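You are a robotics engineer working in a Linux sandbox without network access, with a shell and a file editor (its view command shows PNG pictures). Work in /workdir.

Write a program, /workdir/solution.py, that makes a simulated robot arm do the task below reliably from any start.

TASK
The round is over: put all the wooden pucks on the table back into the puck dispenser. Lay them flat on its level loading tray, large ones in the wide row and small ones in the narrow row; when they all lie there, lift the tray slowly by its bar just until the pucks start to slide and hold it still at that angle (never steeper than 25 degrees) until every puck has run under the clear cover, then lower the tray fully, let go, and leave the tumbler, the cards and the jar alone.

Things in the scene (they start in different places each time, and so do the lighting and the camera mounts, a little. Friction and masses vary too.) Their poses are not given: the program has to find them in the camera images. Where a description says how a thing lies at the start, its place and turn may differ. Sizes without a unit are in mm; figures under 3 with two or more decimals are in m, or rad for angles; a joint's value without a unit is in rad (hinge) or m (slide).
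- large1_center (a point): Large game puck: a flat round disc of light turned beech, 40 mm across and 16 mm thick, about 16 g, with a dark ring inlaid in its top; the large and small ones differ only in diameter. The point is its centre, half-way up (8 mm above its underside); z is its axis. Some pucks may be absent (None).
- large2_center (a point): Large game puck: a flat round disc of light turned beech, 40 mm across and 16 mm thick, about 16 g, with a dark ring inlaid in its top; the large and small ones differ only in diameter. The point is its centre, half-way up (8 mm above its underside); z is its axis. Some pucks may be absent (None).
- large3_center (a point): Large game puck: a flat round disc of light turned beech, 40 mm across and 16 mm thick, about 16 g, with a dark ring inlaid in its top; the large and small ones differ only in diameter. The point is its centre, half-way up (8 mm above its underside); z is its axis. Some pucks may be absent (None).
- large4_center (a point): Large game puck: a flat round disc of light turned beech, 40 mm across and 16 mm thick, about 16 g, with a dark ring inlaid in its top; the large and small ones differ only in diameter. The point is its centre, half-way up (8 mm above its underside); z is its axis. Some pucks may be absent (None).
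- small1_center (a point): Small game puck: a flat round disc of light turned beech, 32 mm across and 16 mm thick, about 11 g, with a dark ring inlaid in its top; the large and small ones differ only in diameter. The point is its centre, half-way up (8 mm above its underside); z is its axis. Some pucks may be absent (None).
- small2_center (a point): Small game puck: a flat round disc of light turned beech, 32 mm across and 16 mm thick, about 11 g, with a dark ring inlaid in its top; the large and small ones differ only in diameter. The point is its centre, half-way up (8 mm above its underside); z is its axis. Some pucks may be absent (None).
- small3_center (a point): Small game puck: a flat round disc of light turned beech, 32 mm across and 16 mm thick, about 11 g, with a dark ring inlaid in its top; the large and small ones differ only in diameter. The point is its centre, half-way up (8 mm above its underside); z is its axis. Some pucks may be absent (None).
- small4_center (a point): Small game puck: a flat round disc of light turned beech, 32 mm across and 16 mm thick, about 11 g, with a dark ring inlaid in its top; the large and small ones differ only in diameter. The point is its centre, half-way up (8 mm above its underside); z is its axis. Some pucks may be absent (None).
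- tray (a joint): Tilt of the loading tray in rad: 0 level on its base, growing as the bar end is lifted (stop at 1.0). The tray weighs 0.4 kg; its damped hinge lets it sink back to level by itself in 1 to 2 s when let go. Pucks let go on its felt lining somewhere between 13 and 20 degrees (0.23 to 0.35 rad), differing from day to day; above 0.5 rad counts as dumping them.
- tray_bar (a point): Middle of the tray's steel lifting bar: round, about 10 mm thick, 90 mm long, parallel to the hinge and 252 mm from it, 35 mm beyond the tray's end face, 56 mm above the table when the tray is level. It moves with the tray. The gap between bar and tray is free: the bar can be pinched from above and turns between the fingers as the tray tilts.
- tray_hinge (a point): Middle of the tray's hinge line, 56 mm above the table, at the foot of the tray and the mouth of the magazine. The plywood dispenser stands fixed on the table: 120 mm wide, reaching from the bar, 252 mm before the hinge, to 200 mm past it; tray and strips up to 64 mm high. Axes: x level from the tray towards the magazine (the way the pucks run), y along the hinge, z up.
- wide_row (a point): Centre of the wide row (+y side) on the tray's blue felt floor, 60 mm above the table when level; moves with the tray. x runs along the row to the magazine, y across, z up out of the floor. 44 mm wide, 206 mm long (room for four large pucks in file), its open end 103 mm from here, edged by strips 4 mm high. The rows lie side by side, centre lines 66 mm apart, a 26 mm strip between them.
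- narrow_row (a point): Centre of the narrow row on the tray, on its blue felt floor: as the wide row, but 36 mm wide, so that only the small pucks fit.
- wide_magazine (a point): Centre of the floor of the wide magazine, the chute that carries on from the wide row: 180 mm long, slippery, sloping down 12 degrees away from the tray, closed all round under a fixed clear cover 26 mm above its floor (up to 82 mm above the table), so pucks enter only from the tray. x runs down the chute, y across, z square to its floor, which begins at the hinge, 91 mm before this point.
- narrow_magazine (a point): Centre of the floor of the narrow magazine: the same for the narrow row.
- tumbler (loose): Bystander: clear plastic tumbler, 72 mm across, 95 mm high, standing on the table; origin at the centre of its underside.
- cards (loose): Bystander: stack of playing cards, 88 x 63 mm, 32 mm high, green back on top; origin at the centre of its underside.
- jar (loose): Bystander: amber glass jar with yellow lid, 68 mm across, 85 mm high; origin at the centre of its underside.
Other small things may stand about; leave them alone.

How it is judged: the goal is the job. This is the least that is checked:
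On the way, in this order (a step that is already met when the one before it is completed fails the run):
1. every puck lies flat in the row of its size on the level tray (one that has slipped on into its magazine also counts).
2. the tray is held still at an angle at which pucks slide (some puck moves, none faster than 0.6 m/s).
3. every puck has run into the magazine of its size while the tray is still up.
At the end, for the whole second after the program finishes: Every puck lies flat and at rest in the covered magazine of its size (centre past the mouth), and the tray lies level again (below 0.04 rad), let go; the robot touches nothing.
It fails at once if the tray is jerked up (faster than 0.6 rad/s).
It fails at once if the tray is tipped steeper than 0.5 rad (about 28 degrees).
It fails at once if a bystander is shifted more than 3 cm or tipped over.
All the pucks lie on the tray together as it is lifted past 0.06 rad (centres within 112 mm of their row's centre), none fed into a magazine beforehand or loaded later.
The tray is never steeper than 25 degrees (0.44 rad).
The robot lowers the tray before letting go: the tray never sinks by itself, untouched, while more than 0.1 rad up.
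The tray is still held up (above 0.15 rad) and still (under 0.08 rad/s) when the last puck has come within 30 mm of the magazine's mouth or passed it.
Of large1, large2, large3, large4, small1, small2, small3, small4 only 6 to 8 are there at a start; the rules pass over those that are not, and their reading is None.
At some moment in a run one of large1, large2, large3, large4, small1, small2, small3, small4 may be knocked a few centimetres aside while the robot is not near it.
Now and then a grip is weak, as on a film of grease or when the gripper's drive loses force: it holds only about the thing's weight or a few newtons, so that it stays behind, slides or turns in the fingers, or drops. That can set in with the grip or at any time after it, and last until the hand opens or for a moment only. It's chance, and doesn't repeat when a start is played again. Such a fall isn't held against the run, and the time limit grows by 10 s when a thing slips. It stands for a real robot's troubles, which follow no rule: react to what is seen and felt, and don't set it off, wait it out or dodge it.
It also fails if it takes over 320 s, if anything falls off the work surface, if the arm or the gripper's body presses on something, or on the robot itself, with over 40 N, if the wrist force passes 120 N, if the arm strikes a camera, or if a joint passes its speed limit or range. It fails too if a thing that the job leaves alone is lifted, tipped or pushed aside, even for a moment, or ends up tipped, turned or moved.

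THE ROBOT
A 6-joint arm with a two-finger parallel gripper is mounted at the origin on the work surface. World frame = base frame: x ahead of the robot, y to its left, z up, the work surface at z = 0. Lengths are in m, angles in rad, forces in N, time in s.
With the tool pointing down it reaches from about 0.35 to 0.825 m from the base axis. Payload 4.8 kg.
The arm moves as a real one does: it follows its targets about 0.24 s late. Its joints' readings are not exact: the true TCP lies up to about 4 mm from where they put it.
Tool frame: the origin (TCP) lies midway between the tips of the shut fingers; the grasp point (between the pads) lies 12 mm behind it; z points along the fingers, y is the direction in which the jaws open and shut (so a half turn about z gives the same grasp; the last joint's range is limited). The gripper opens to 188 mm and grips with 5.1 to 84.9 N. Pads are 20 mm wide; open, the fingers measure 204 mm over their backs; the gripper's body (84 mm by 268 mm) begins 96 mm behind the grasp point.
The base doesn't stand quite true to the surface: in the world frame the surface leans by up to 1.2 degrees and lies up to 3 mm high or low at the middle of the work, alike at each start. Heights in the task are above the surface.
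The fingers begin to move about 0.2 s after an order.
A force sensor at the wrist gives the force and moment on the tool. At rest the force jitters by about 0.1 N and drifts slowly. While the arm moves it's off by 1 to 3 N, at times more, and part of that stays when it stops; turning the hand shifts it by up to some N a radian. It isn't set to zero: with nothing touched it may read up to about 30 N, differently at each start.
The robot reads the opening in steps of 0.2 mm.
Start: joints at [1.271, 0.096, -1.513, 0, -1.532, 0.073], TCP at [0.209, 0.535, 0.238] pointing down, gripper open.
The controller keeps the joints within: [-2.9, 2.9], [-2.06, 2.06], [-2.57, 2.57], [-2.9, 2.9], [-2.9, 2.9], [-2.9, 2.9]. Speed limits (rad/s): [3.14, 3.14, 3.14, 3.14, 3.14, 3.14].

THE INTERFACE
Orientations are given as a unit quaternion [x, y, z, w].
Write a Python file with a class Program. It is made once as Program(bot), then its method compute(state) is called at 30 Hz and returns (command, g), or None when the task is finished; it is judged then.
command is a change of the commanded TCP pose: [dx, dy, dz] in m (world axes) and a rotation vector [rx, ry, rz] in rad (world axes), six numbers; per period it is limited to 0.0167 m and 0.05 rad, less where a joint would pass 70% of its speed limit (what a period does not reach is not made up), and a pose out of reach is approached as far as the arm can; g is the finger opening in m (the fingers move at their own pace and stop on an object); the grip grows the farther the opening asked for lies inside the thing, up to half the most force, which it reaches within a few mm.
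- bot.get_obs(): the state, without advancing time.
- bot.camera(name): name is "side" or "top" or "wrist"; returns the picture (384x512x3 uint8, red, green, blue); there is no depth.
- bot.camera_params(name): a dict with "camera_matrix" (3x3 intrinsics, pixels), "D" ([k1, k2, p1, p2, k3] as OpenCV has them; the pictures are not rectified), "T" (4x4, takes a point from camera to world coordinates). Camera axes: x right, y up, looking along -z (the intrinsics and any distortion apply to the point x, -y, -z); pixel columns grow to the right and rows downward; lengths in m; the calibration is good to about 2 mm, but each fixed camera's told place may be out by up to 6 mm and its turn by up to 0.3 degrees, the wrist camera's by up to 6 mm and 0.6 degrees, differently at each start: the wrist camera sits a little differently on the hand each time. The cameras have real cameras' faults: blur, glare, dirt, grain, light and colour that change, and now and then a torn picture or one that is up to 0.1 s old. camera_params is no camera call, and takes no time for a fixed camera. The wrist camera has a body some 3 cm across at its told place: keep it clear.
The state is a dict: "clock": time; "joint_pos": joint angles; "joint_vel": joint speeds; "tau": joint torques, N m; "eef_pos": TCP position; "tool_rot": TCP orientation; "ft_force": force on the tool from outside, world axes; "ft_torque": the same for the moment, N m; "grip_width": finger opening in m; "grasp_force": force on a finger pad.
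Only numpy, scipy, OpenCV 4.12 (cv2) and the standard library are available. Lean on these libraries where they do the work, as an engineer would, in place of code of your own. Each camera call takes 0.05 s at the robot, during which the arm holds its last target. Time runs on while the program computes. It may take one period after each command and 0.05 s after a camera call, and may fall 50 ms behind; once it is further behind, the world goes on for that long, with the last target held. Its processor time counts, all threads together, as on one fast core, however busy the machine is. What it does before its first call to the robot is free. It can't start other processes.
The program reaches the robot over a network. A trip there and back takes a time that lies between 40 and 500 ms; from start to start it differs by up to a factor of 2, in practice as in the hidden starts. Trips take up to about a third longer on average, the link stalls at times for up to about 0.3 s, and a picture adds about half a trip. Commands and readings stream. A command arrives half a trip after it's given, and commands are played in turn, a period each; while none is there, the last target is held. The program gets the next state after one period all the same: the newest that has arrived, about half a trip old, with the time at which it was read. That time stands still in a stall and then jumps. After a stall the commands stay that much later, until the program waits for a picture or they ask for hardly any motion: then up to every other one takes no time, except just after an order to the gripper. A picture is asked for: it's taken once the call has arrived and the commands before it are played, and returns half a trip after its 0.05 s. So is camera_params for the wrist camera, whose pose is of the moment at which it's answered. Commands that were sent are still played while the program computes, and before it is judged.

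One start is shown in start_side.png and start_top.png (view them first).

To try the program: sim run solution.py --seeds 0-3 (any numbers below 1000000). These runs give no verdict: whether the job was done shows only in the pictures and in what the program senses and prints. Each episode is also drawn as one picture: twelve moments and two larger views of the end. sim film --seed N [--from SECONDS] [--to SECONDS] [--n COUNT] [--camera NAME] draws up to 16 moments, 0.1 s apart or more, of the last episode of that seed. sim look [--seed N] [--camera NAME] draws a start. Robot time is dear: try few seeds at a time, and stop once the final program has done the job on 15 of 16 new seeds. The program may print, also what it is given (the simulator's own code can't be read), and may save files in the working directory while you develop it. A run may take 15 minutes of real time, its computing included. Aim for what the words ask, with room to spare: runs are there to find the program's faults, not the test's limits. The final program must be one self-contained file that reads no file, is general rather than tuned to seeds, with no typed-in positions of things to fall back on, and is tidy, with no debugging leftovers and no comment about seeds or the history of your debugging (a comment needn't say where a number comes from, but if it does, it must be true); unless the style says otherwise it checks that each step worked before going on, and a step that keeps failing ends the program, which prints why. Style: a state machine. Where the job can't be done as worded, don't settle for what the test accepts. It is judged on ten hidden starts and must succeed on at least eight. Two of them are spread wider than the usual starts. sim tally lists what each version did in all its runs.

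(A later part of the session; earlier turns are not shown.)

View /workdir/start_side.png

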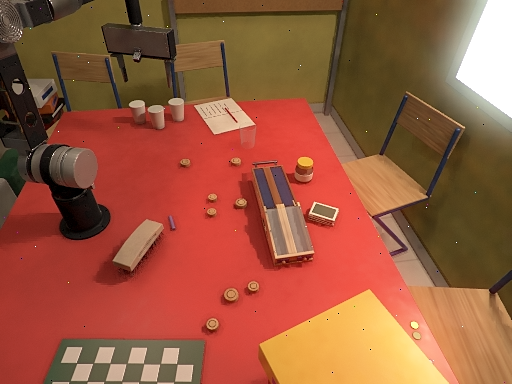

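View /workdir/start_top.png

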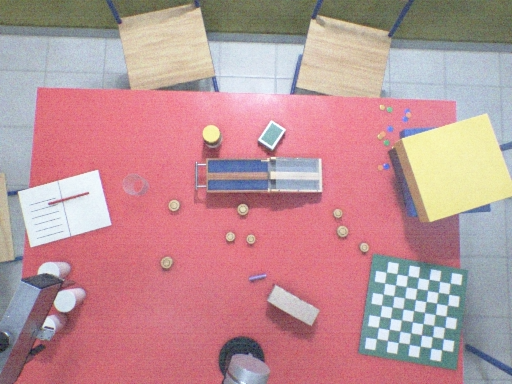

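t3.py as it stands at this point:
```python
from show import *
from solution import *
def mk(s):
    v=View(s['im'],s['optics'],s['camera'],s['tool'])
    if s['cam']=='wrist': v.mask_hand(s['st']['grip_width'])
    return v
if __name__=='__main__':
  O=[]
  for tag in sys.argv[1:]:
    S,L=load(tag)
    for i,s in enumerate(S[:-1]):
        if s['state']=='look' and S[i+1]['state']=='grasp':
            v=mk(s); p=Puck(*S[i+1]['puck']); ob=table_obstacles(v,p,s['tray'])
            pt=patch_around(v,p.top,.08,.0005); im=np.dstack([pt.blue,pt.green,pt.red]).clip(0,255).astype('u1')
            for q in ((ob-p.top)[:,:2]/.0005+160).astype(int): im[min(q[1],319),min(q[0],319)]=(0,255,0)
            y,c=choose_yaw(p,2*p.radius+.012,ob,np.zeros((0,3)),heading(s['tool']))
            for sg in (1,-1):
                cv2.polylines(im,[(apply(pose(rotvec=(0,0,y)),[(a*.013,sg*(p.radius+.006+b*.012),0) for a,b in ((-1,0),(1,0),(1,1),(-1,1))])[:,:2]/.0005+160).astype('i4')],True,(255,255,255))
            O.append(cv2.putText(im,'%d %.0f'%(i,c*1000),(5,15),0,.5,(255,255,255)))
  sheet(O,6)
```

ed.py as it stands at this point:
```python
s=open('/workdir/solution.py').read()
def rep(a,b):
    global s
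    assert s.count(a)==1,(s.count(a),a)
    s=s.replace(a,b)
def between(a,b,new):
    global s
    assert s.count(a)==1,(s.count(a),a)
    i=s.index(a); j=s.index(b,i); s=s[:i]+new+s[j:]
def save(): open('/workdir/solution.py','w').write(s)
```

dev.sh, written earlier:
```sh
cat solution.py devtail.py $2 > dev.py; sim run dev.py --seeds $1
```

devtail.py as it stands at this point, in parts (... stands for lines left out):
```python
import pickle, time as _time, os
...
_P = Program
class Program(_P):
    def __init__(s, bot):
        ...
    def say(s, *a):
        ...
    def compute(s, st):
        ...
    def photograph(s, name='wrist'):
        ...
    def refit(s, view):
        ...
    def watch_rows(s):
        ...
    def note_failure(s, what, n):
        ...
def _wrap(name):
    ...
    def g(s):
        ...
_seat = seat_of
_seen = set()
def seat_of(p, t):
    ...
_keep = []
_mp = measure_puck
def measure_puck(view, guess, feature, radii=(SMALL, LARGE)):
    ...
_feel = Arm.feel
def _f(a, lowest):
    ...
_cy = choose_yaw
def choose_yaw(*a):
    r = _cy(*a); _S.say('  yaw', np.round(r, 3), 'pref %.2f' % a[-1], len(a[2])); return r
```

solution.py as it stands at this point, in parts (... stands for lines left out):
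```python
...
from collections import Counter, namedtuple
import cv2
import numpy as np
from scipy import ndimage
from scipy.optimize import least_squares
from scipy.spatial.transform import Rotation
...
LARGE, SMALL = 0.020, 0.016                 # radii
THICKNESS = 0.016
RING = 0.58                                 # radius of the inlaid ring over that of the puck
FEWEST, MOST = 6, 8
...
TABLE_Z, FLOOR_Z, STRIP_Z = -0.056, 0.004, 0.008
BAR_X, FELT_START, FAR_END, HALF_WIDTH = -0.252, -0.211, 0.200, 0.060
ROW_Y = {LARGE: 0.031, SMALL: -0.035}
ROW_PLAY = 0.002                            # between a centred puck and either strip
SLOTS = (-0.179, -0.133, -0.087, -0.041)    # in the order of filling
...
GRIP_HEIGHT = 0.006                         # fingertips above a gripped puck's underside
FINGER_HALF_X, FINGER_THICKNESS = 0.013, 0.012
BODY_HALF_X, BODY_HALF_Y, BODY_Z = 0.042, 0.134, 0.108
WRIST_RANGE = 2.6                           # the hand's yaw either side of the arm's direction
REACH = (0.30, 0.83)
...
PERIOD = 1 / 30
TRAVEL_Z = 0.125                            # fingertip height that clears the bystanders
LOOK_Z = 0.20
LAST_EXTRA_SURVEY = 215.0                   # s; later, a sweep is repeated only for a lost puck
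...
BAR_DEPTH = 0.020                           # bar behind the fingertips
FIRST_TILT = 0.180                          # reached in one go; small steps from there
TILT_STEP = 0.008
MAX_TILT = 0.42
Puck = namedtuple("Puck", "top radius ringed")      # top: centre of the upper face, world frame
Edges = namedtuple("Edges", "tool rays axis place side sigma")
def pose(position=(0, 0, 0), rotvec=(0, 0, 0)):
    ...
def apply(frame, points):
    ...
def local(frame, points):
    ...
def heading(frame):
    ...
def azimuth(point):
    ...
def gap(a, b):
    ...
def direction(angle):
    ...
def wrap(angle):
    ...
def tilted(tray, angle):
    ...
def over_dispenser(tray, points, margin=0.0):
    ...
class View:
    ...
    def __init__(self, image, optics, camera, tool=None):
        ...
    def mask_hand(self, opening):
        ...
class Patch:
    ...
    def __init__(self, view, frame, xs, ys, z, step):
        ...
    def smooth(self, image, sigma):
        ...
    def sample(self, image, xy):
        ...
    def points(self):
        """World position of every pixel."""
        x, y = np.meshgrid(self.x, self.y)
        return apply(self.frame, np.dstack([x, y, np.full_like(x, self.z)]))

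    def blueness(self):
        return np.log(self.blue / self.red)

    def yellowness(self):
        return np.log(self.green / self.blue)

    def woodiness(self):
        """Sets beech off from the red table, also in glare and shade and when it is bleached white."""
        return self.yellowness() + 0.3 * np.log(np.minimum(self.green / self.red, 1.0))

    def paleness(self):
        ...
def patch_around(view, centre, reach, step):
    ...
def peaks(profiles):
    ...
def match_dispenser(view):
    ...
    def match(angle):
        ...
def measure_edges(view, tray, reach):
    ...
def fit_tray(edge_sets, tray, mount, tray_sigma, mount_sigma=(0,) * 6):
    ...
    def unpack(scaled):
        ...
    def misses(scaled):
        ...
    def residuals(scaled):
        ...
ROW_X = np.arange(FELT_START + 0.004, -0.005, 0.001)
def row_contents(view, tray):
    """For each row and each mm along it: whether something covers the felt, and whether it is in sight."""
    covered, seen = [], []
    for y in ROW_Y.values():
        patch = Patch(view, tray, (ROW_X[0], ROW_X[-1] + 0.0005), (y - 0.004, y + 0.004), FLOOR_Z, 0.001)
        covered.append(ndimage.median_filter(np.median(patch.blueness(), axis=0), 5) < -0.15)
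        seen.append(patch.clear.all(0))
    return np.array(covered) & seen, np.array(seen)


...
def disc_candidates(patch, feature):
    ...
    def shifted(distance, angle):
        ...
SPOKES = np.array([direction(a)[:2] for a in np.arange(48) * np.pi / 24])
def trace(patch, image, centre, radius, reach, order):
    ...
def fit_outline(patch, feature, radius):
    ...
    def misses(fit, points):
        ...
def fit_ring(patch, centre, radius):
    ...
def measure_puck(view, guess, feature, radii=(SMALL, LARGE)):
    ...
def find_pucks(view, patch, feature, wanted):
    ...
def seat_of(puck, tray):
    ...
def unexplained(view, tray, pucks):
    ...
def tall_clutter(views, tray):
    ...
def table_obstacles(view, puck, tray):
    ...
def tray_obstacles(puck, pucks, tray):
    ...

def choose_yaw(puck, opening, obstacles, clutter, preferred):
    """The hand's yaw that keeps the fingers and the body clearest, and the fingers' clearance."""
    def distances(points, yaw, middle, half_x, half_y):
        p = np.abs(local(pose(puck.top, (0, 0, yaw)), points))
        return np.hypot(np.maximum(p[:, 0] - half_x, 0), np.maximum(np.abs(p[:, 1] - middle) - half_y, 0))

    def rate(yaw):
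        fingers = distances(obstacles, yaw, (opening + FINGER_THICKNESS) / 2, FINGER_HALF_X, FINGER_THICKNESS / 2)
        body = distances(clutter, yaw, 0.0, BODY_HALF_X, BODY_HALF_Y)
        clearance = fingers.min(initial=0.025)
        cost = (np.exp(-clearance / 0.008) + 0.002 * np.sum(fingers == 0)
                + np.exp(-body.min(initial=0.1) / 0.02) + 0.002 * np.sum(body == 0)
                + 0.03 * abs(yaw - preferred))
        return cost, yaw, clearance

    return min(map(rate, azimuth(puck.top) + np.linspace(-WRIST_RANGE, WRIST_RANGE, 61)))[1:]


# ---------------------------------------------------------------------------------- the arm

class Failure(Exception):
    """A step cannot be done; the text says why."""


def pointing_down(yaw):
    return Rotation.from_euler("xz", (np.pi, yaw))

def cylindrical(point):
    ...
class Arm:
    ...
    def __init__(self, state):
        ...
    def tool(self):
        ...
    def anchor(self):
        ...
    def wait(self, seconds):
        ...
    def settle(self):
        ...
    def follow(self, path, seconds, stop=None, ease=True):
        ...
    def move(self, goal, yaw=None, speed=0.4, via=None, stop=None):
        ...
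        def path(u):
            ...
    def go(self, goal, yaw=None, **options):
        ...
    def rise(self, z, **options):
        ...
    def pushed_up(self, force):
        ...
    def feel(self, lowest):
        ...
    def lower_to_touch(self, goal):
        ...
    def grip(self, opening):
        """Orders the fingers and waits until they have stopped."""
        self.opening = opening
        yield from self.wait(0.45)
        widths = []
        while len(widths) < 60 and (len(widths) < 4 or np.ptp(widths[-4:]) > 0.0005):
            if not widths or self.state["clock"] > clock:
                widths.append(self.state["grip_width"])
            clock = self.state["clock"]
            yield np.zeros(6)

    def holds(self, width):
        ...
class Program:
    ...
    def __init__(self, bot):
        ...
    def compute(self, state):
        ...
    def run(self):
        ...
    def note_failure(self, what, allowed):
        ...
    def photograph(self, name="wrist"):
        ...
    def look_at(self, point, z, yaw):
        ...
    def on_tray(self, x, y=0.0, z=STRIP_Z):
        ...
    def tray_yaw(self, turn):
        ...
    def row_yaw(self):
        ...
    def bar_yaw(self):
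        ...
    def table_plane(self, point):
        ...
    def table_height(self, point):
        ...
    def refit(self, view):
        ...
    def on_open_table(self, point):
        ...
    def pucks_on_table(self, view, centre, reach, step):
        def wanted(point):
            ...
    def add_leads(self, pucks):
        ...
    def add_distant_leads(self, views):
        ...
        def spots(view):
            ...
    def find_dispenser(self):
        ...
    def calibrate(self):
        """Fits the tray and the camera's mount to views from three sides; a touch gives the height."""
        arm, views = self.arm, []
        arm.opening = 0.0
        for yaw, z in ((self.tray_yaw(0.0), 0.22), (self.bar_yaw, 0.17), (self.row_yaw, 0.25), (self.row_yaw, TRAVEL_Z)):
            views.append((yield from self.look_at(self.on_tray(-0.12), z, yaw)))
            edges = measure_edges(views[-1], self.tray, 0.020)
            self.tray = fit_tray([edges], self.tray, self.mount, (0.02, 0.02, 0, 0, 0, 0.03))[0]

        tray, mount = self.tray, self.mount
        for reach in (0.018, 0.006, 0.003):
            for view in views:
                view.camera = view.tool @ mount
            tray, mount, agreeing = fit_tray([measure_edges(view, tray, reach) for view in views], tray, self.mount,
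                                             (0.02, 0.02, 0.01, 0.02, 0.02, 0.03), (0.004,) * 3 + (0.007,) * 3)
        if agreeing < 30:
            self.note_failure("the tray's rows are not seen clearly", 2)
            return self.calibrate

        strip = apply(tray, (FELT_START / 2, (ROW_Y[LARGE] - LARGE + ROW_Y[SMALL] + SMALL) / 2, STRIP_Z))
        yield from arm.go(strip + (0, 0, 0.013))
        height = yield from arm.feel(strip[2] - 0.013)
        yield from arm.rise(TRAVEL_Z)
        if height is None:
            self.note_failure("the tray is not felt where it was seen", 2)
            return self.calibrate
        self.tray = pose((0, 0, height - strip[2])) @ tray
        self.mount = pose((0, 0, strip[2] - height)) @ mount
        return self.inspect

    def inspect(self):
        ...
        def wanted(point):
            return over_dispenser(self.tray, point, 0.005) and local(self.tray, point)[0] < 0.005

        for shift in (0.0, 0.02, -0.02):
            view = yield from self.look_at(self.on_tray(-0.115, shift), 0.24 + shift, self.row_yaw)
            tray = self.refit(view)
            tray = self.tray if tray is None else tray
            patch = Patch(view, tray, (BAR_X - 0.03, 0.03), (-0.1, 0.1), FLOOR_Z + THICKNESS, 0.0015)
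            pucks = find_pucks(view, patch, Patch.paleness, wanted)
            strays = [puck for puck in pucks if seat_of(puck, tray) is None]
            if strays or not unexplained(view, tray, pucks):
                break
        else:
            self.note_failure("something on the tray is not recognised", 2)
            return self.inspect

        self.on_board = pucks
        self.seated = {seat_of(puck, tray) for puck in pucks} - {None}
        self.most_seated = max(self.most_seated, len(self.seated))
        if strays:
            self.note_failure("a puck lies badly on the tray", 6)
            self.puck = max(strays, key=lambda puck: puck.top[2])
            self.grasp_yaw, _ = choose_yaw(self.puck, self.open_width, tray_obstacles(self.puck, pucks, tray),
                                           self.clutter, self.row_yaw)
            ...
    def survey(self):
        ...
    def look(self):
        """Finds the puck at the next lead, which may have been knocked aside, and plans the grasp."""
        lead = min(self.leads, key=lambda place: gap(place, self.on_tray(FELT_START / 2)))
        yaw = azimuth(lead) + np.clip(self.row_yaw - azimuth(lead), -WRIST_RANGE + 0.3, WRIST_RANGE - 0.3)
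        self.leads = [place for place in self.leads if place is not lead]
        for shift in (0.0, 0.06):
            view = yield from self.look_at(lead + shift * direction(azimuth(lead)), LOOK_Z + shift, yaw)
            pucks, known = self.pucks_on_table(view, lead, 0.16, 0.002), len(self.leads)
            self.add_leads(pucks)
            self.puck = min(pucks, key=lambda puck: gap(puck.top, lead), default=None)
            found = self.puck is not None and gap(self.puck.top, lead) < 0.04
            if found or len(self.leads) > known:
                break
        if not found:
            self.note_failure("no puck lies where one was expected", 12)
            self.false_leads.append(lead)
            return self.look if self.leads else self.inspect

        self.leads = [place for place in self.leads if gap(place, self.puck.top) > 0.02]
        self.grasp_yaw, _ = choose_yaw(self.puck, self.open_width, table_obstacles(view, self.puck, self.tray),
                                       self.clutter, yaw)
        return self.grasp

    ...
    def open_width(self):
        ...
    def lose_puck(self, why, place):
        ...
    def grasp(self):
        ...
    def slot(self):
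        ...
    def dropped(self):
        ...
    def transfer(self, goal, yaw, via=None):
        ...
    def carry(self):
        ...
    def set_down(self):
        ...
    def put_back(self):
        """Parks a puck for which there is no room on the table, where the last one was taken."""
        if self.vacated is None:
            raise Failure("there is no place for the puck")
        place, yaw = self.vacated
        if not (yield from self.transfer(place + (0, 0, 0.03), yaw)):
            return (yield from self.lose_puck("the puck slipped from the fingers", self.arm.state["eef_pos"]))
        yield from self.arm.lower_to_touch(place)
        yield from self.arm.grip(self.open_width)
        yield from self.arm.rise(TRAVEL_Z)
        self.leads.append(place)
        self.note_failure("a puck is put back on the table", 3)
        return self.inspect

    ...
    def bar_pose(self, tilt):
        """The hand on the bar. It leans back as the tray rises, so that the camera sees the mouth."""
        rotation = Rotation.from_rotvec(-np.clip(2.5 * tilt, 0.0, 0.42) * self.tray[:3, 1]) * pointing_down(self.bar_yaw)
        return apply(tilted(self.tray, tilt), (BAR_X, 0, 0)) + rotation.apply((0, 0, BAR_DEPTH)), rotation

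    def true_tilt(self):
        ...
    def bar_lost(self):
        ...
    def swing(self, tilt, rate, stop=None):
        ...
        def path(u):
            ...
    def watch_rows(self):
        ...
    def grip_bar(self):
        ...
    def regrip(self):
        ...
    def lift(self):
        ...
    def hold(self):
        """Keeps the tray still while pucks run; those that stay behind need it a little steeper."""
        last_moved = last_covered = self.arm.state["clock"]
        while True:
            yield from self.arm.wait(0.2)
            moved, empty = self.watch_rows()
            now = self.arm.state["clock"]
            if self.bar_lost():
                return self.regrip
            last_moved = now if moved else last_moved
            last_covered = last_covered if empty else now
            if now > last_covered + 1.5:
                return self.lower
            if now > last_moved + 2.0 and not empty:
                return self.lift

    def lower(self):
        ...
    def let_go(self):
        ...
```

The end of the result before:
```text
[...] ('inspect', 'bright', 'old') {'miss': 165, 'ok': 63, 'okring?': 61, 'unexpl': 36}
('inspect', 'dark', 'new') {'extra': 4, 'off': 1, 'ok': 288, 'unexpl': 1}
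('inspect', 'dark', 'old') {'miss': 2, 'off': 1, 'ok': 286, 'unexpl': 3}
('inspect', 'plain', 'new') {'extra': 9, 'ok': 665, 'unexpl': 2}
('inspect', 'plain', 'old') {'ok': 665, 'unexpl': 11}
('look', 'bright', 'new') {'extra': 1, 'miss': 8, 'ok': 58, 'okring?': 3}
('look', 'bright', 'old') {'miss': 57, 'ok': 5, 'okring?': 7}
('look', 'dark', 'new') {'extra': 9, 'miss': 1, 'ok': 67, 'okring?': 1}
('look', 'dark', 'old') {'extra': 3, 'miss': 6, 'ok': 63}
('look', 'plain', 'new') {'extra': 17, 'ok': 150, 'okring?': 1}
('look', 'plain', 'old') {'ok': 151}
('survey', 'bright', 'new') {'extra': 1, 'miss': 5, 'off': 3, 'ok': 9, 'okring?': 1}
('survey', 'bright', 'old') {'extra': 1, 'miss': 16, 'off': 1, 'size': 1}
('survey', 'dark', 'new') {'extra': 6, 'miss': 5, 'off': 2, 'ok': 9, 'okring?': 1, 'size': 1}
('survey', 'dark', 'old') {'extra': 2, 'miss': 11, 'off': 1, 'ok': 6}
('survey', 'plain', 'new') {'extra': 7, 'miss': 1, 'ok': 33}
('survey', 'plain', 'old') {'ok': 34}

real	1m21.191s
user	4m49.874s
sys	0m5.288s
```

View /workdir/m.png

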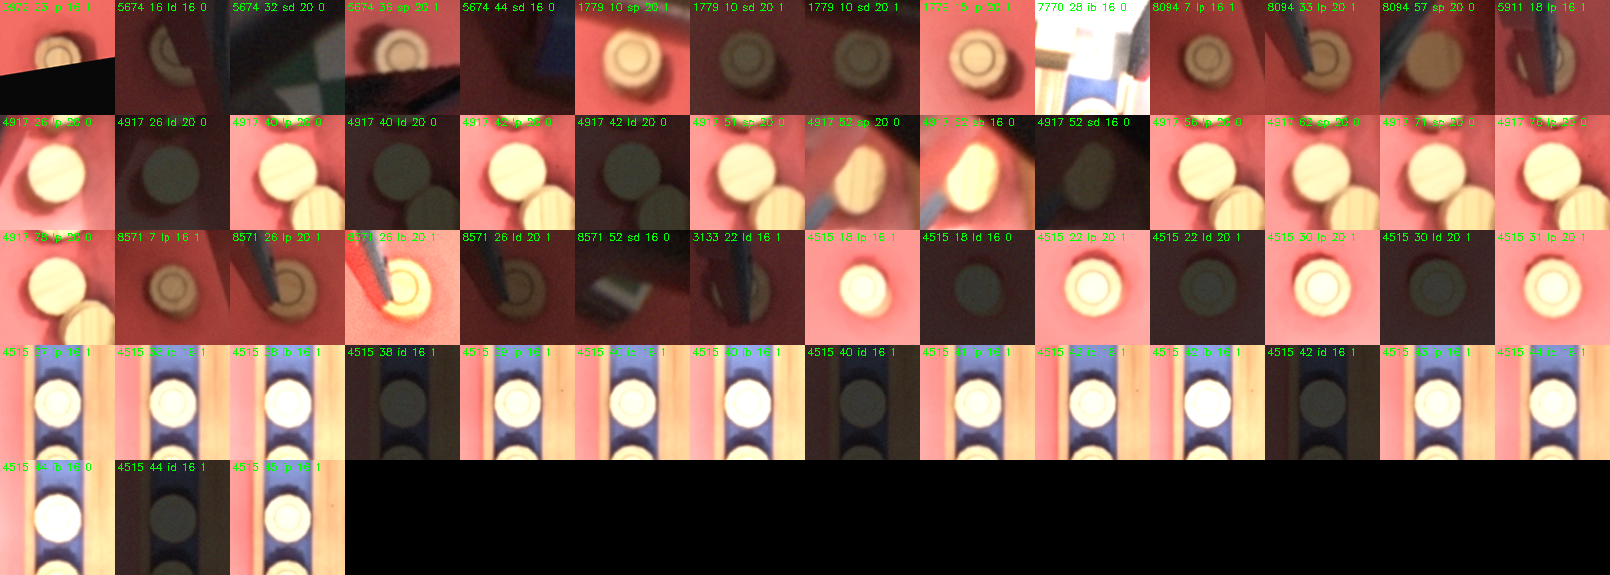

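```bash
cd /workdir; cat > t9.py <<'E'
from t3 import *
for f in sorted(glob.glob('d/r*.pkl'))[1:]:
    S,L=pickle.load(open(f,'rb')); felt=[];puck=[]
    def prof(s,t): return np.array([ndimage.median_filter(np.median(Patch(mk(s),t,(ROW_X[0],ROW_X[-1]+.0005),(y-.004,y+.004),FLOOR_Z,.001).blueness(),axis=0),5) for y in ROW_Y.values()])
    def tt(s):
        x,_,z=local(s['tray'],apply(s['tool'],(0,0,.003-BAR_DEPTH))); return tilted(s['tray'],np.arctan2(z,-x))
    H=[s for s in S if s['state']=='hold']; I=[s for s in S if s['state']=='inspect']
    q=lambda p:np.sort(p,axis=1)[:,5].min().round(2)
    print(f[-8:-4],'felt',q(prof(I[0],I[0]['tray'])),q(prof(H[-1],tt(H[-1]))) if H else None,q(prof(S[-1],S[-1]['tray'])) if H else None,
      'puck',max([prof(I[-1],I[-1]['tray'])[r,np.abs(ROW_X-x)<.008].max() for r in (0,1) for x in (-.133,-.087)]).round(2))
E
python3 t9.py
```

```text
5661 felt 0.27 None None puck 0.4
0972 felt 0.37 None None puck 0.48
5458 felt 0.4 0.17 0.39 puck -0.48
5674 felt 0.43 0.34 0.45 puck -0.47
4343 felt 0.45 0.22 0.51 puck -0.47
3780 felt 0.39 0.37 0.35 puck -0.45
1779 felt 0.39 0.32 0.36 puck -0.45
2181 felt 0.34 0.16 0.31 puck -0.46
1257 felt 0.44 0.27 0.43 puck -0.46
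7770 felt 0.32 0.21 0.35 puck -0.47
8094 felt 0.33 None None puck 0.51
3043 felt 0.47 0.34 0.43 puck -0.37
5911 felt 0.43 0.47 0.41 puck -0.36
4917 felt 0.35 None None puck 0.5
8571 felt 0.33 0.24 0.35 puck -0.54
1539 felt 0.35 0.38 0.38 puck -0.26
3133 felt 0.44 0.46 0.42 puck -0.36
4515 felt 0.26 None None puck -0.06
```

```bash
cd /workdir; python3 - <<'E'
from ed import *
rep('''        covered.append(ndimage.median_filter(np.median(patch.blueness(), axis=0), 5) < -0.15)
''','''        wood = (patch.blueness() < -0.1) | (patch.green > 245)      # overexposed beech is white
        covered.append(ndimage.median_filter(wood.mean(0), 5) > 0.5)
''')
rep("local(self.tray, point)[0] < 0.005","local(self.tray, point)[0] < -0.004")
rep('''"""The hand's yaw that keeps the fingers and the body clearest, and the fingers' clearance."""''','''"""The hand's yaw that keeps the fingers clear of `obstacles` and its body clear of `clutter`."""''')
between('''    def rate(yaw):''','''

# ---------------------------------------------------------------------------------- the arm''','''    def cost(yaw):
        fingers = distances(obstacles, yaw, (opening + FINGER_THICKNESS) / 2, FINGER_HALF_X, FINGER_THICKNESS / 2)
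        body = distances(clutter, yaw, 0.0, BODY_HALF_X, BODY_HALF_Y)
        return (np.exp(-fingers.min(initial=0.025) / 0.008) + 0.002 * np.sum(fingers == 0)
                + np.exp(-body.min(initial=0.1) / 0.02) + 0.002 * np.sum(body == 0)
                + 0.03 * abs(yaw - preferred))

    return min(azimuth(puck.top) + np.linspace(-WRIST_RANGE, WRIST_RANGE, 61), key=cost)
''')
rep('''            self.grasp_yaw, _ = choose_yaw(self.puck, self.open_width, tray_obstacles(self.puck, pucks, tray),
                                           self.clutter''','''            self.grasp_yaw = choose_yaw(self.puck, self.open_width, tray_obstacles(self.puck, pucks, tray),
                                        self.clutter''')
rep('''        self.grasp_yaw, _ = choose_yaw(self.puck, self.open_width, table_obstacles(view, self.puck, self.tray),
                                       self.clutter''','''        self.grasp_yaw = choose_yaw(self.puck, self.open_width, table_obstacles(view, self.puck, self.tray),
                                    self.clutter''')
between('''        widths = []''','''    def holds''','''        widths = {}                 # by the time of the reading, which stands still while the link stalls
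        for _ in range(90):
            widths[self.state["clock"]] = self.state["grip_width"]
            yield np.zeros(6)
            if len(widths) >= 4 and np.ptp(list(widths.values())[-4:]) <= 0.0005:
                return

''')
rep("last_moved = last_covered = self","start = last_moved = last_covered = self")
rep("if now > last_moved + 2.0 and not empty:","if now > min(last_moved + 2.0, start + 15.0) and not empty:")
rep('''        for yaw, z in ((self.tray_yaw(0.0), 0.22), (self.bar_yaw, 0.17), (self.row_yaw, 0.25), (self.row_yaw, TRAVEL_Z)):
''','''        for yaw, z in ((self.tray_yaw(0.0), 0.22), (self.bar_yaw, 0.17),
                       (self.row_yaw, 0.25), (self.row_yaw, TRAVEL_Z)):
''')
rep('''        rotation = Rotation.from_rotvec(-np.clip(2.5 * tilt, 0.0, 0.42) * self.tray[:3, 1]) * pointing_down(self.bar_yaw)
''','''        lean = np.clip(2.5 * tilt, 0.0, 0.42)
        rotation = Rotation.from_rotvec(-lean * self.tray[:3, 1]) * pointing_down(self.bar_yaw)
''')
rep('''"""Parks a puck for which there is no room on the table, where the last one was taken."""''','''"""Parks a puck whose slot is blocked on the table, where the last one was taken from."""''')
rep('''    def yellowness(self):
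        return''','''    def yellowness(self):
        return''')
save()
E
awk 'length>120{print FILENAME": "FNR": "length}' solution.py
sed -i "s/_S.say('  yaw', np.round(r, 3), /_S.say('  yaw', np.round(r, 3), /" devtail.py
sh dev.sh 24 inj3.py; grep -A400 -m1 grip_bar $(ls -t d/*.txt | head -1) | cut -c1-120
```

```text
seed 24: ran (232.35 s, 1.48 s of it while the program computed)
  peaks (forces smoothed over 0.04 s; joint_speed as a share of its limit): {'wrist_N': 18.4, 'joint_speed': 0.49}
  printed:
    37.4 s: a puck lies badly on the tray
    42.0 s: the puck slipped from the fingers
    43.6 s: a puck lies badly on the tray
    58.0 s: no puck lies where one was expected
    200.0 s: the bar is not in the fingers
    Done: the pucks are in the dispenser.
    tag 221976876 loaded [0.016, 0.016, 0.016, 0.016, 0.02, 0.02, 0.02, 0.02] tilt 0.244
seed 24 drawn, picture: /workdir/pics/film_22_24.png
1 run
189.3 grip_bar leads 0 seated 8
192.2   refit [-0.2  0.3 -0. ] shot 46
195.0 lift leads 0 seated 8
197.3 INJECT bar
198.8   tilt 0.180 true 0.181 slip 0.0 (False, np.False_) [202 162] [202 162] [-2.7 -3.3  7.3] shot 47
199.3   tilt 0.180 true 0.181 slip 0.0 (np.False_, np.False_) [202 162] [202 162] [-2.8 -3.5  7.3] shot 48
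200.0   tilt 0.180 true 0.181 slip 0.0 (np.False_, np.False_) [202 162] [202 162] [-2.9 -3.7  7.5] shot 49
200.0 regrip leads 0 seated 8
200.0 FAIL the bar is not in the fingers
202.7 grip_bar leads 0 seated 8
204.0   refit [0.04 0.01 0.  ] shot 50
206.8 lift leads 0 seated 8
210.6   tilt 0.180 true 0.167 slip 3.4 (False, np.False_) [192 188] [202 202] [-3.6 -0.1  3.5] shot 51
211.1   tilt 0.180 true 0.167 slip 3.4 (np.False_, np.False_) [192 188] [202 202] [-4.8  2.1  3.8] shot 52
212.3   tilt 0.188 true 0.169 slip 3.7 (np.False_, np.False_) [192 188] [202 202] [-4.4  2.   4.1] shot 53
213.5   tilt 0.196 true 0.174 slip 3.4 (np.False_, np.False_) [192 188] [202 202] [-4.6  3.4  4. ] shot 54
214.6   tilt 0.204 true 0.177 slip 3.5 (np.False_, np.False_) [192 188] [202 202] [-3.7  2.9  3.9] shot 55
215.8   tilt 0.212 true 0.181 slip 3.6 (np.False_, np.False_) [192 188] [202 202] [-3.8  3.9  4.3] shot 56
217.0   tilt 0.220 true 0.190 slip 3.6 (np.False_, np.False_) [192 188] [202 202] [-3.9  4.   4.6] shot 57
218.1   tilt 0.228 true 0.198 slip 3.7 (np.False_, np.False_) [192 188] [202 202] [-4.1  4.3  4.6] shot 58
219.3   tilt 0.236 true 0.202 slip 4.9 (np.False_, np.False_) [192 188] [202 202] [-4.7  4.4  4.7] shot 59
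220.4   tilt 0.244 true 0.207 slip 5.9 (np.True_, np.False_) [139 138] [202 202] [-4.8  4.6  4.6] shot 60
220.4 hold leads 0 seated 8
220.8   tilt 0.244 true 0.208 slip 6.2 (np.True_, np.False_) [96 96] [202 202] [-4.8  5.4  6.5] shot 61
221.2   tilt 0.244 true 0.210 slip 5.8 (np.True_, np.False_) [37 34] [202 202] [-4.9  5.5  6.8] shot 62
221.6   tilt 0.244 true 0.210 slip 5.7 (np.True_, np.True_) [0 0] [202 202] [-5.   5.2  6.6] shot 63
221.9   tilt 0.244 true 0.210 slip 5.6 (np.False_, np.True_) [0 0] [202 202] [-5.1  4.9  6.7] shot 64
222.4   tilt 0.244 true 0.210 slip 5.7 (np.False_, np.True_) [0 0] [202 202] [-4.8  5.1  6.7] shot 65
222.8   tilt 0.244 true 0.210 slip 5.7 (np.False_, np.True_) [0 0] [202 202] [-4.9  5.3  6.7] shot 66
222.8 lower leads 0 seated 8
227.8 let_go leads 0 seated 8
230.8   refit [ 0.17 -0.16  0.  ] shot 67
```

```bash
cd /workdir; sed -n '1,/^# -* the arm/p' solution.py
```

```bash
cd /workdir; md5sum solution.py; sim run solution.py --seeds 100-107
```

```text
"""Load the pucks into the dispenser's tray, tilt it until they run in, and lower it again.

Lengths are in m and angles in rad. Poses are 4x4 matrices. The tray frame has its origin in the
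middle of the hinge, x towards the magazine, y towards the wide row and z out of the floor.
"""
from collections import Counter, namedtuple

import cv2
import numpy as np
from scipy import ndimage
from scipy.optimize import least_squares
from scipy.spatial.transform import Rotation

cv2.setNumThreads(1)

# Pucks
LARGE, SMALL = 0.020, 0.016                 # radii
THICKNESS = 0.016
RING = 0.58                                 # radius of the inlaid ring over that of the puck
FEWEST, MOST = 6, 8

# Dispenser, in the tray frame
TABLE_Z, FLOOR_Z, STRIP_Z = -0.056, 0.004, 0.008
BAR_X, FELT_START, FAR_END, HALF_WIDTH = -0.252, -0.211, 0.200, 0.060
ROW_Y = {LARGE: 0.031, SMALL: -0.035}
ROW_PLAY = 0.002                            # between a centred puck and either strip
SLOTS = (-0.179, -0.133, -0.087, -0.041)    # in the order of filling

# Hand
GRIP_HEIGHT = 0.006                         # fingertips above a gripped puck's underside
FINGER_HALF_X, FINGER_THICKNESS = 0.013, 0.012
BODY_HALF_X, BODY_HALF_Y, BODY_Z = 0.042, 0.134, 0.108
WRIST_RANGE = 2.6                           # the hand's yaw either side of the arm's direction
REACH = (0.30, 0.83)

# Motion
PERIOD = 1 / 30
TRAVEL_Z = 0.125                            # fingertip height that clears the bystanders
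LOOK_Z = 0.20
LAST_EXTRA_SURVEY = 215.0                   # s; later, a sweep is repeated only for a lost puck

# Tilting
BAR_DEPTH = 0.020                           # bar behind the fingertips
FIRST_TILT = 0.180                          # reached in one go; small steps from there
TILT_STEP = 0.008
MAX_TILT = 0.42

Puck = namedtuple("Puck", "top radius ringed")      # top: centre of the upper face, world frame
Edges = namedtuple("Edges", "tool rays axis place side sigma")


# ---------------------------------------------------------------------------------- geometry

def pose(position=(0, 0, 0), rotvec=(0, 0, 0)):
    matrix = np.eye(4)
    matrix[:3, :3] = Rotation.from_rotvec(rotvec).as_matrix()
    matrix[:3, 3] = position
    return matrix


def apply(frame, points):
    return np.asarray(points, float) @ frame[:3, :3].T + frame[:3, 3]


def local(frame, points):
    return (np.asarray(points, float) - frame[:3, 3]) @ frame[:3, :3]


def heading(frame):
    return np.arctan2(frame[1, 0], frame[0, 0])


def azimuth(point):
    return np.arctan2(point[1], point[0])


def gap(a, b):
    """Level distance between two points."""
    return np.hypot(a[0] - b[0], a[1] - b[1])


def direction(angle):
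    return np.array([np.cos(angle), np.sin(angle), 0.0])


def wrap(angle):
    return (angle + np.pi) % (2 * np.pi) - np.pi


def tilted(tray, angle):
    return tray @ pose(rotvec=(0, angle, 0))


def over_dispenser(tray, points, margin=0.0):
    p = local(tray, points)
    return ((p[..., 0] > BAR_X - margin) & (p[..., 0] < FAR_END + margin)
            & (np.abs(p[..., 1]) < HALF_WIDTH + margin))


# ---------------------------------------------------------------------------------- pictures

class View:
    """A picture with its optics and camera pose (OpenCV axes); `clear` is 0 behind the hand."""

    def __init__(self, image, optics, camera, tool=None):
        self.image = cv2.cvtColor(image, cv2.COLOR_RGB2RGBA).astype(np.float32)
        self.matrix, self.distortion = optics["camera_matrix"], optics["D"]
        self.camera, self.tool = camera, tool
        self.image[..., 3] = 1.0

    def mask_hand(self, opening):
        """Marks the pixels that the fingers, their carriages and the rail behind them cover."""
        boxes = [((-0.04, 0.011), (-BODY_HALF_Y, BODY_HALF_Y), (-0.16, -BODY_Z))]
        for inner, side in ((opening / 2, 1), (-opening / 2, -1)):
            boxes.append(((-FINGER_HALF_X, FINGER_HALF_X), (inner, inner + side * FINGER_THICKNESS), (-BODY_Z, 0.001)))
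            boxes.append(((-0.016, 0.016), (inner, inner + side * 0.042), (-0.12, 0.004 - BODY_Z)))
        mask = np.ones(self.image.shape[:2], np.uint8)
        for box in boxes:
            corners = local(self.camera, apply(self.tool, np.reshape(np.meshgrid(*box), (3, -1)).T))
            pixels = (corners / corners[:, 2:]) @ self.matrix.T
            cv2.fillConvexPoly(mask, cv2.convexHull(pixels[:, :2].astype(np.int32)), 0)
        self.image[..., 3] = mask


class Patch:
    """A view resampled on a rectangle of the plane z = const of a frame; columns x, rows y."""

    def __init__(self, view, frame, xs, ys, z, step):
        self.frame, self.z, self.step = frame, z, step
        self.x = np.arange(xs[0], xs[1], step)
        self.y = np.arange(ys[0], ys[1], step)
        self.eye = local(frame, view.camera[:3, 3])
        to_camera = np.linalg.inv(view.camera) @ frame
        homography = to_camera[:3] @ [[step, 0, xs[0]], [0, step, ys[0]], [0, 0, z], [0, 0, 1]]
        maps = cv2.initUndistortRectifyMap(view.matrix, view.distortion, np.linalg.inv(homography),
                                           np.eye(3), (len(self.x), len(self.y)), cv2.CV_32FC1)
        planes = cv2.split(cv2.remap(view.image, *maps, cv2.INTER_CUBIC))
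        self.red, self.green, self.blue = (np.maximum(p, 0) + 8 for p in planes[:3])
        self.clear = planes[3] > 0.9

    def smooth(self, image, sigma):
        return cv2.GaussianBlur(image, (0, 0), sigma / self.step)

    def sample(self, image, xy):
        columns = ((xy[..., 0] - self.x[0]) / self.step).astype(np.float32)
        rows = ((xy[..., 1] - self.y[0]) / self.step).astype(np.float32)
        return cv2.remap(image.astype(np.float32), columns, rows, cv2.INTER_LINEAR,
                         borderMode=cv2.BORDER_REPLICATE)

    def points(self):
        """World position of every pixel."""
        x, y = np.meshgrid(self.x, self.y)
        return apply(self.frame, np.dstack([x, y, np.full_like(x, self.z)]))

    def blueness(self):
        return np.log(self.blue / self.red)

    def yellowness(self):
        return np.log(self.green / self.blue)

    def woodiness(self):
        """Sets beech off from the red table, also in glare and shade and when it is bleached white."""
        return self.yellowness() + 0.3 * np.log(np.minimum(self.green / self.red, 1.0))

    def paleness(self):
        """Sets beech off from the felt and the darker strips; blue tells them apart when green saturates."""
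        return 0.5 * np.log(self.green) + 0.3 * np.log(np.maximum(self.blue, 150))


def patch_around(view, centre, reach, step):
    """A level square patch; its frame's origin is `centre`."""
    return Patch(view, pose(centre), (-reach, reach), (-reach, reach), 0.0, step)


def peaks(profiles):
    """Sub-sample index and height of each row's maximum."""
    rows = np.arange(len(profiles))
    index = np.clip(profiles.argmax(1), 1, profiles.shape[1] - 2)
    before, top, after = (profiles[rows, index + k] for k in (-1, 0, 1))
    shift = 0.5 * (after - before) / np.maximum(2 * top - before - after, 1e-9)
    return index + np.clip(shift, -1, 1), top


# ---------------------------------------------------------------------------------- the tray

def match_dispenser(view):
    """Rough tray frame from a fixed camera, and how well the picture matches it (up to 1)."""
    step = 0.005
    patch = Patch(view, np.eye(4), (0.0, 1.1), (-0.8, 0.8), FLOOR_Z - TABLE_Z, step)
    scene = patch.smooth(patch.blueness(), 0.004)
    size = 50
    x, y = np.meshgrid(*[np.arange(-size, size + 1) * step] * 2)
    body = (x > FELT_START - 0.006) & (x < FAR_END) & (np.abs(y) < HALF_WIDTH)
    rows = np.any([np.abs(y - ROW_Y[r]) < r + ROW_PLAY for r in ROW_Y], axis=0) & body
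    model = np.select([rows & (x < 0), rows, body & (x > 0)], [1.0, 0.6, 0.35], 0.05 * body)
    model = cv2.GaussianBlur(model.astype(np.float32), (0, 0), 1.0)

    def match(angle):
        turn = cv2.getRotationMatrix2D((size, size), -np.degrees(angle), 1.0)
        template = cv2.warpAffine(model, turn, model.shape)
        _, score, _, (column, row) = cv2.minMaxLoc(cv2.matchTemplate(scene, template, cv2.TM_CCOEFF_NORMED))
        return score, angle, patch.x[column + size], patch.y[row + size]

    best = max(map(match, np.radians(np.arange(-180, 180, 6))))
    score, angle, x, y = max(map(match, best[1] + np.radians(np.arange(-4, 5))))
    return pose((x, y, -TABLE_Z), (0, 0, angle)), score


def measure_edges(view, tray, reach):
    """Finds the borders of the felt within `reach` of where `tray` puts them, as camera rays."""
    step, margin = 0.0005, reach + 0.008
    patch = Patch(view, tray, (FELT_START - margin, 0.0), (-HALF_WIDTH - margin, HALF_WIDTH + margin),
                  STRIP_Z, step)
    lines = []                                  # axis across the edge, side of the wood, points on it
    for radius, y in ROW_Y.items():
        half = radius + ROW_PLAY
        lines += [(1, side, (x, y + side * half)) for side in (-1, 1)
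                  for x in np.arange(FELT_START + 0.008, -0.03, 0.006)]
        lines += [(0, -1, (FELT_START, y + offset)) for offset in np.linspace(-0.7, 0.7, 7) * half]
    axis, side, start = (np.array(column) for column in zip(*lines))
    outward = np.eye(2)[axis] * side[:, None]

    offsets = np.arange(-reach, reach + step, step)
    red = patch.sample(patch.smooth(patch.red, 0.0007), start[:, None] + offsets[:, None] * outward[:, None])
    index, rise = peaks(np.gradient(red, axis=1) / red.mean(1, keepdims=True))
    found = start + (offsets[0] + index * step)[:, None] * outward

    probes = found[:, None] + np.array([-0.005, -0.003, 0.0, 0.003])[:, None] * outward[:, None]
    blueness = patch.sample(patch.smooth(patch.blueness(), 0.001), probes)
    good = ((blueness[:, :2].min(1) > np.maximum(blueness[:, 3] + 0.25, -0.05)) & (rise > 0.02)
            & (patch.sample(patch.clear, probes).min(1) > 0.9))

    # Where the strip's wall faces the camera, the border seen may be its top or its foot.
    facing = np.sum((found - patch.eye[:2]) * outward, axis=1) / (patch.eye[2] - STRIP_Z)
    sigma = 0.0003 + (STRIP_Z - FLOOR_Z) * np.maximum(facing, 0)
    rays = local(view.camera, apply(tray, np.c_[found, np.full(len(found), STRIP_Z)]))
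    place = start[np.arange(len(start)), axis]
    return Edges(view.tool, rays[good], axis[good], place[good], side[good], sigma[good])


def fit_tray(edge_sets, tray, mount, tray_sigma, mount_sigma=(0,) * 6):
    """Fits the tray frame and the camera's mount on the tool to felt borders.

    The sigmas (x, y, z, three turns) say how far each may be out; 0 holds it fixed.
    Returns both poses and the least number of border points that agree in any one picture.
    """
    sigma = np.r_[tray_sigma, mount_sigma, 0.0004]      # the last is how much blur swells the wood
    free = sigma > 0

    def unpack(scaled):
        change = np.zeros(len(sigma))
        change[free] = scaled * sigma[free]
        return tray @ pose(change[:3], change[3:6]), mount @ pose(change[6:9], change[9:12]), change[12]

    def misses(scaled):
        new_tray, new_mount, swell = unpack(scaled)
        result = []
        for edges in edge_sets:
            camera = np.linalg.inv(new_tray) @ edges.tool @ new_mount
            rays = edges.rays @ camera[:3, :3].T
            hits = camera[:3, 3] + rays * (STRIP_Z - camera[2, 3]) / rays[:, 2:]
            across = hits[np.arange(len(hits)), edges.axis]
            result.append((across - edges.place + swell * edges.side) / edges.sigma)
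        return result

    def residuals(scaled):
        return np.concatenate([np.arcsinh(m) for m in misses(scaled)] + [scaled])

    solution = least_squares(residuals, np.zeros(free.sum()), max_nfev=25, xtol=1e-4, ftol=1e-4).x
    return *unpack(solution)[:2], min(np.sum(np.abs(m) < 2.5) for m in misses(solution))


ROW_X = np.arange(FELT_START + 0.004, -0.005, 0.001)


def row_contents(view, tray):
    """For each row and each mm along it: whether something covers the felt, and whether it is in sight."""
    covered, seen = [], []
    for y in ROW_Y.values():
        patch = Patch(view, tray, (ROW_X[0], ROW_X[-1] + 0.0005), (y - 0.004, y + 0.004), FLOOR_Z, 0.001)
        wood = (patch.blueness() < -0.1) | (patch.green > 245)      # overexposed beech is white
        covered.append(ndimage.median_filter(wood.mean(0), 5) > 0.5)
        seen.append(patch.clear.all(0))
    return np.array(covered) & seen, np.array(seen)


# ---------------------------------------------------------------------------------- the pucks

def disc_candidates(patch, feature):
    """World points, best first, where a puck-sized spot of `feature` stands out on most sides."""
    image = patch.smooth(feature, 0.002)
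    border = int(0.03 / patch.step)
    padded = cv2.copyMakeBorder(image, *[border] * 4, cv2.BORDER_REPLICATE)

    def shifted(distance, angle):
        column, row = border + np.rint(distance / patch.step * direction(angle)[:2]).astype(int)
        return padded[row:row + image.shape[0], column:column + image.shape[1]]

    scores = []
    for radius in (SMALL, LARGE):
        contrast = np.sort([np.minimum(image, shifted(0.78 * radius, a)) - shifted(radius + 0.004, a)
                            for a in np.arange(12) * np.pi / 6], axis=0)
        scores.append(contrast[1:6].mean(0))
    score = patch.smooth(np.max(scores, axis=0), 0.002) * patch.clear
    rows, columns = np.nonzero((score > 0.04) & (score == ndimage.maximum_filter(score, int(0.03 / patch.step))))
    order = np.argsort(-score[rows, columns])
    return [apply(patch.frame, (patch.x[columns[i]], patch.y[rows[i]], patch.z)) for i in order]


SPOKES = np.array([direction(a)[:2] for a in np.arange(48) * np.pi / 24])


def trace(patch, image, centre, radius, reach, order):
    """Points about a circle where `image` falls outwards (order 1) or has a dark line (order 2)."""
    step = 0.00025
    radii = np.arange(radius - reach - 0.002, radius + reach + 0.002, step)
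    profiles = patch.sample(image, centre + radii[:, None] * SPOKES[:, None])
    response = ndimage.gaussian_filter1d(profiles, 3.0, axis=1, order=order, truncate=6)[:, 8:-8]
    index, strength = peaks(response if order == 2 else -response)
    return centre + (radii[8] + index * step)[:, None] * SPOKES, strength


def fit_outline(patch, feature, radius):
    """Centre of a puck's upper face in the patch, and the share of the outline that agrees."""
    wall = patch.eye[:2] * THICKNESS / (patch.eye[2] + THICKNESS)
    wall_width = np.maximum(SPOKES @ wall, 0)

    def misses(fit, points):
        excess = np.linalg.norm(points - fit[:2], axis=1) - radius - fit[2]
        return (excess - np.clip(excess, 0, wall_width) * 0.9) / 0.001

    fit = np.array([0.0, 0.0, 0.0008])          # centre, and how much blur swells the outline
    for reach in (0.006, 0.004):
        points, strength = trace(patch, feature, fit[:2], radius + fit[2], reach, 1)
        fit = least_squares(misses, fit, args=(points,), bounds=([-0.012, -0.012, -0.0002], [0.012, 0.012, 0.002]),
                            loss="cauchy", x_scale=0.001, max_nfev=10).x
    return fit[:2], np.mean((np.abs(misses(fit, points)) < 1.2) & (strength > 0.004))


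def fit_ring(patch, centre, radius):
    """Centre and larger half axis of the inlaid ring in the patch, or None."""
    image = patch.smooth(np.log(patch.green + patch.blue), 0.0004)      # red is the first to saturate
    ring = RING * radius
    for reach in (0.003, 0.002, 0.0012):
        points, strength = trace(patch, image, centre, ring, reach, 2)
        basis = np.c_[np.ones(len(SPOKES)), SPOKES, SPOKES[:, 0] ** 2 - SPOKES[:, 1] ** 2, 2 * SPOKES.prod(1)]
        distance = np.linalg.norm(points - centre, axis=1)
        fit = least_squares(lambda c: basis @ c - distance, [np.median(distance), 0, 0, 0, 0], lambda c: basis,
                            loss="cauchy", f_scale=0.0004, x_scale=0.001, max_nfev=12)
        centre, ring = centre + fit.x[1:3], fit.x[0]
    if np.mean((np.abs(fit.fun) < 0.0005) & (strength > 0.0012)) < 0.7:
        return None
    return centre, ring + max(np.hypot(*fit.x[3:]) - 0.0001, 0)


def measure_puck(view, guess, feature, radii=(SMALL, LARGE)):
    """The puck whose upper face is near `guess`, or None. One that lies upside down shows no ring."""
    patch = patch_around(view, guess, 0.036, 0.0005)
    image = patch.smooth(feature(patch), 0.0007)
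    outlines = sorted(((*fit_outline(patch, image, r), r) for r in radii), key=lambda o: -o[1])
    for centre, agreement, radius in outlines:
        ring = fit_ring(patch, centre, radius) if agreement > 0.3 else None
        if ring is not None and abs(ring[1] / (RING * radius) - 1) < 0.11:
            # The ring's size tells the height only roughly: enough to notice a puck lying on another.
            top = np.r_[ring[0], 0]
            by_size = patch.eye + (top - patch.eye) * RING * radius / ring[1]
            return Puck(guess + (by_size if by_size[2] > 0.012 else top), radius, True)
    centre, agreement, radius = outlines[0]
    red, green, blue = (patch.sample(c, centre + 0.006 * SPOKES[None]).mean()
                        for c in (patch.red, patch.green, patch.blue))
    if agreement > 0.65 and 1.05 * red > green > 0.25 * red and (green > 1.08 * blue or green > 250):
        return Puck(guess + np.r_[centre, 0], radius, False)
    return None


def find_pucks(view, patch, feature, wanted):
    """The pucks in a patch at the height of their upper faces whose place passes `wanted`."""
    pucks = []
    for guess in list(filter(wanted, disc_candidates(patch, feature(patch))))[:16]:
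        puck = measure_puck(view, guess, feature)
        if puck and all(gap(puck.top, other.top) > 0.012 for other in pucks):
            pucks.append(puck)
    return pucks


def seat_of(puck, tray):
    """The (radius, slot) that a puck lies in, or None if it is not down in a slot of its row."""
    x, y, z = local(tray, puck.top)
    slot = min(SLOTS, key=lambda s: abs(s - x))
    seated = (abs(min(x, SLOTS[-1]) - slot) < 0.004 and abs(y - ROW_Y[puck.radius]) < ROW_PLAY + 0.0002
              and z < FLOOR_Z + THICKNESS + 0.008)
    return (puck.radius, slot) if seated else None


def unexplained(view, tray, pucks):
    """Whether more lies in the rows than these pucks."""
    covered, _ = row_contents(view, tray)
    for puck in pucks:
        x, y, _ = local(tray, puck.top)
        covered &= np.hypot(ROW_X - x, np.array(list(ROW_Y.values()))[:, None] - y) > puck.radius + 0.008
    return covered.sum(1).max() > 8


# ---------------------------------------------------------------------------------- obstacles

def tall_clutter(views, tray):
    """Points that may be taken at the height of the gripper's body: no view sees the table behind them."""
    patches = [Patch(view, np.eye(4), (0.0, 1.0), (-0.9, 0.9), BODY_Z + 0.015, 0.006) for view in views]
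    taken = np.all([(np.abs(p.smooth(p.yellowness(), 0.006)) > 0.22) | (p.smooth(p.blueness(), 0.006) > 0.15)
                    for p in patches], axis=0)
    points = patches[0].points()[ndimage.binary_opening(taken, iterations=3)]
    return points[~over_dispenser(tray, points, 0.03)]


def table_obstacles(view, puck, tray):
    """Points on the things round a puck on the table; even the clear tumbler shows by its edges."""
    patch = patch_around(view, puck.top, 0.08, 0.001)
    pallor = np.log((patch.green + patch.blue) / patch.red)
    pallor = patch.smooth(np.maximum(pallor, np.quantile(pallor, 0.3)), 0.002)     # shadows are redder
    edges = ndimage.binary_opening(np.hypot(*np.gradient(pallor)) > 0.018)
    points = patch.points()
    foot = puck.top + np.r_[patch.eye[:2] / patch.eye[2] * THICKNESS, 0]
    others = np.min([np.linalg.norm(points - c, axis=2) for c in (puck.top, foot)], axis=0) > puck.radius + 0.009
    return points[(edges & others & ndimage.binary_erosion(patch.clear, iterations=4)) | over_dispenser(tray, points)]


def tray_obstacles(puck, pucks, tray):
    """Points on the other pucks on the tray and on the mouth of the magazine."""
    rims = [other.top + other.radius * np.c_[SPOKES, np.zeros(len(SPOKES))] for other in pucks if other is not puck]
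    mouth = apply(tray, [(0.005, y, STRIP_Z) for y in np.linspace(-HALF_WIDTH, HALF_WIDTH, 30)])
    return np.vstack(rims + [mouth])


def choose_yaw(puck, opening, obstacles, clutter, preferred):
    """The hand's yaw that keeps the fingers clear of `obstacles` and its body clear of `clutter`."""
    def distances(points, yaw, middle, half_x, half_y):
        p = np.abs(local(pose(puck.top, (0, 0, yaw)), points))
        return np.hypot(np.maximum(p[:, 0] - half_x, 0), np.maximum(np.abs(p[:, 1] - middle) - half_y, 0))

    def cost(yaw):
        fingers = distances(obstacles, yaw, (opening + FINGER_THICKNESS) / 2, FINGER_HALF_X, FINGER_THICKNESS / 2)
        body = distances(clutter, yaw, 0.0, BODY_HALF_X, BODY_HALF_Y)
        return (np.exp(-fingers.min(initial=0.025) / 0.008) + 0.002 * np.sum(fingers == 0)
                + np.exp(-body.min(initial=0.1) / 0.02) + 0.002 * np.sum(body == 0)
                + 0.03 * abs(yaw - preferred))

    return min(azimuth(puck.top) + np.linspace(-WRIST_RANGE, WRIST_RANGE, 61), key=cost)


# ---------------------------------------------------------------------------------- the arm
```

```text
37a47657ccb7d6734c9664bebe20bc75  solution.py
seed 100: ran (187.43 s, 1.77 s of it while the program computed)
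  peaks (forces smoothed over 0.04 s; joint_speed as a share of its limit): {'wrist_N': 17.48, 'joint_speed': 0.49}
  printed:
    71.5 s: no puck lies where one was expected
    Done: the pucks are in the dispenser.
seed 101: ran (165.97 s, 1.68 s of it while the program computed)
  peaks (forces smoothed over 0.04 s; joint_speed as a share of its limit): {'wrist_N': 28.44, 'joint_speed': 0.51}
  printed:
    Done: the pucks are in the dispenser.
seed 102: ran (171.87 s, 1.7 s of it while the program computed)
  peaks (forces smoothed over 0.04 s; joint_speed as a share of its limit): {'wrist_N': 16.49, 'joint_speed': 0.51}
  printed:
    Done: the pucks are in the dispenser.
seed 103: ran (171.69 s, 1.7 s of it while the program computed)
  peaks (forces smoothed over 0.04 s; joint_speed as a share of its limit): {'wrist_N': 13.13, 'joint_speed': 0.5}
  printed:
    111.3 s: no puck lies where one was expected
    Done: the pucks are in the dispenser.
seed 104: ran (201.67 s, 1.88 s of it while the program computed)
  peaks (forces smoothed over 0.04 s; joint_speed as a share of its limit): {'wrist_N': 14.39, 'joint_speed': 0.49}
  printed:
    71.1 s: no puck lies where one was expected
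    Done: the pucks are in the dispenser.
seed 105: ran (221.12 s, 1.77 s of it while the program computed)
  peaks (forces smoothed over 0.04 s; joint_speed as a share of its limit): {'wrist_N': 21.11, 'joint_speed': 0.5}
  printed:
    59.8 s: no puck lies where one was expected
    Done: the pucks are in the dispenser.
seed 106: ran (177.08 s, 1.38 s of it while the program computed)
  peaks (forces smoothed over 0.04 s; joint_speed as a share of its limit): {'wrist_N': 26.32, 'joint_speed': 0.48}
  printed:
    Done: the pucks are in the dispenser.
seed 107: ran (173.66 s, 1.83 s of it while the program computed)
  peaks (forces smoothed over 0.04 s; joint_speed as a share of its limit): {'wrist_N': 20.83, 'joint_speed': 0.51}
  printed:
    88.8 s: no puck lies where one was expected
    Done: the pucks are in the dispenser.
seed 100 drawn, picture: /workdir/pics/film_30_100.png
seed 101 drawn, picture: /workdir/pics/film_30_101.png
seed 102 drawn, picture: /workdir/pics/film_30_102.png
seed 103 drawn, picture: /workdir/pics/film_30_103.png
seed 104 drawn, picture: /workdir/pics/film_30_104.png
seed 105 drawn, picture: /workdir/pics/film_30_105.png
seed 106 drawn, picture: /workdir/pics/film_30_106.png
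seed 107 drawn, picture: /workdir/pics/film_30_107.png
8 run
```

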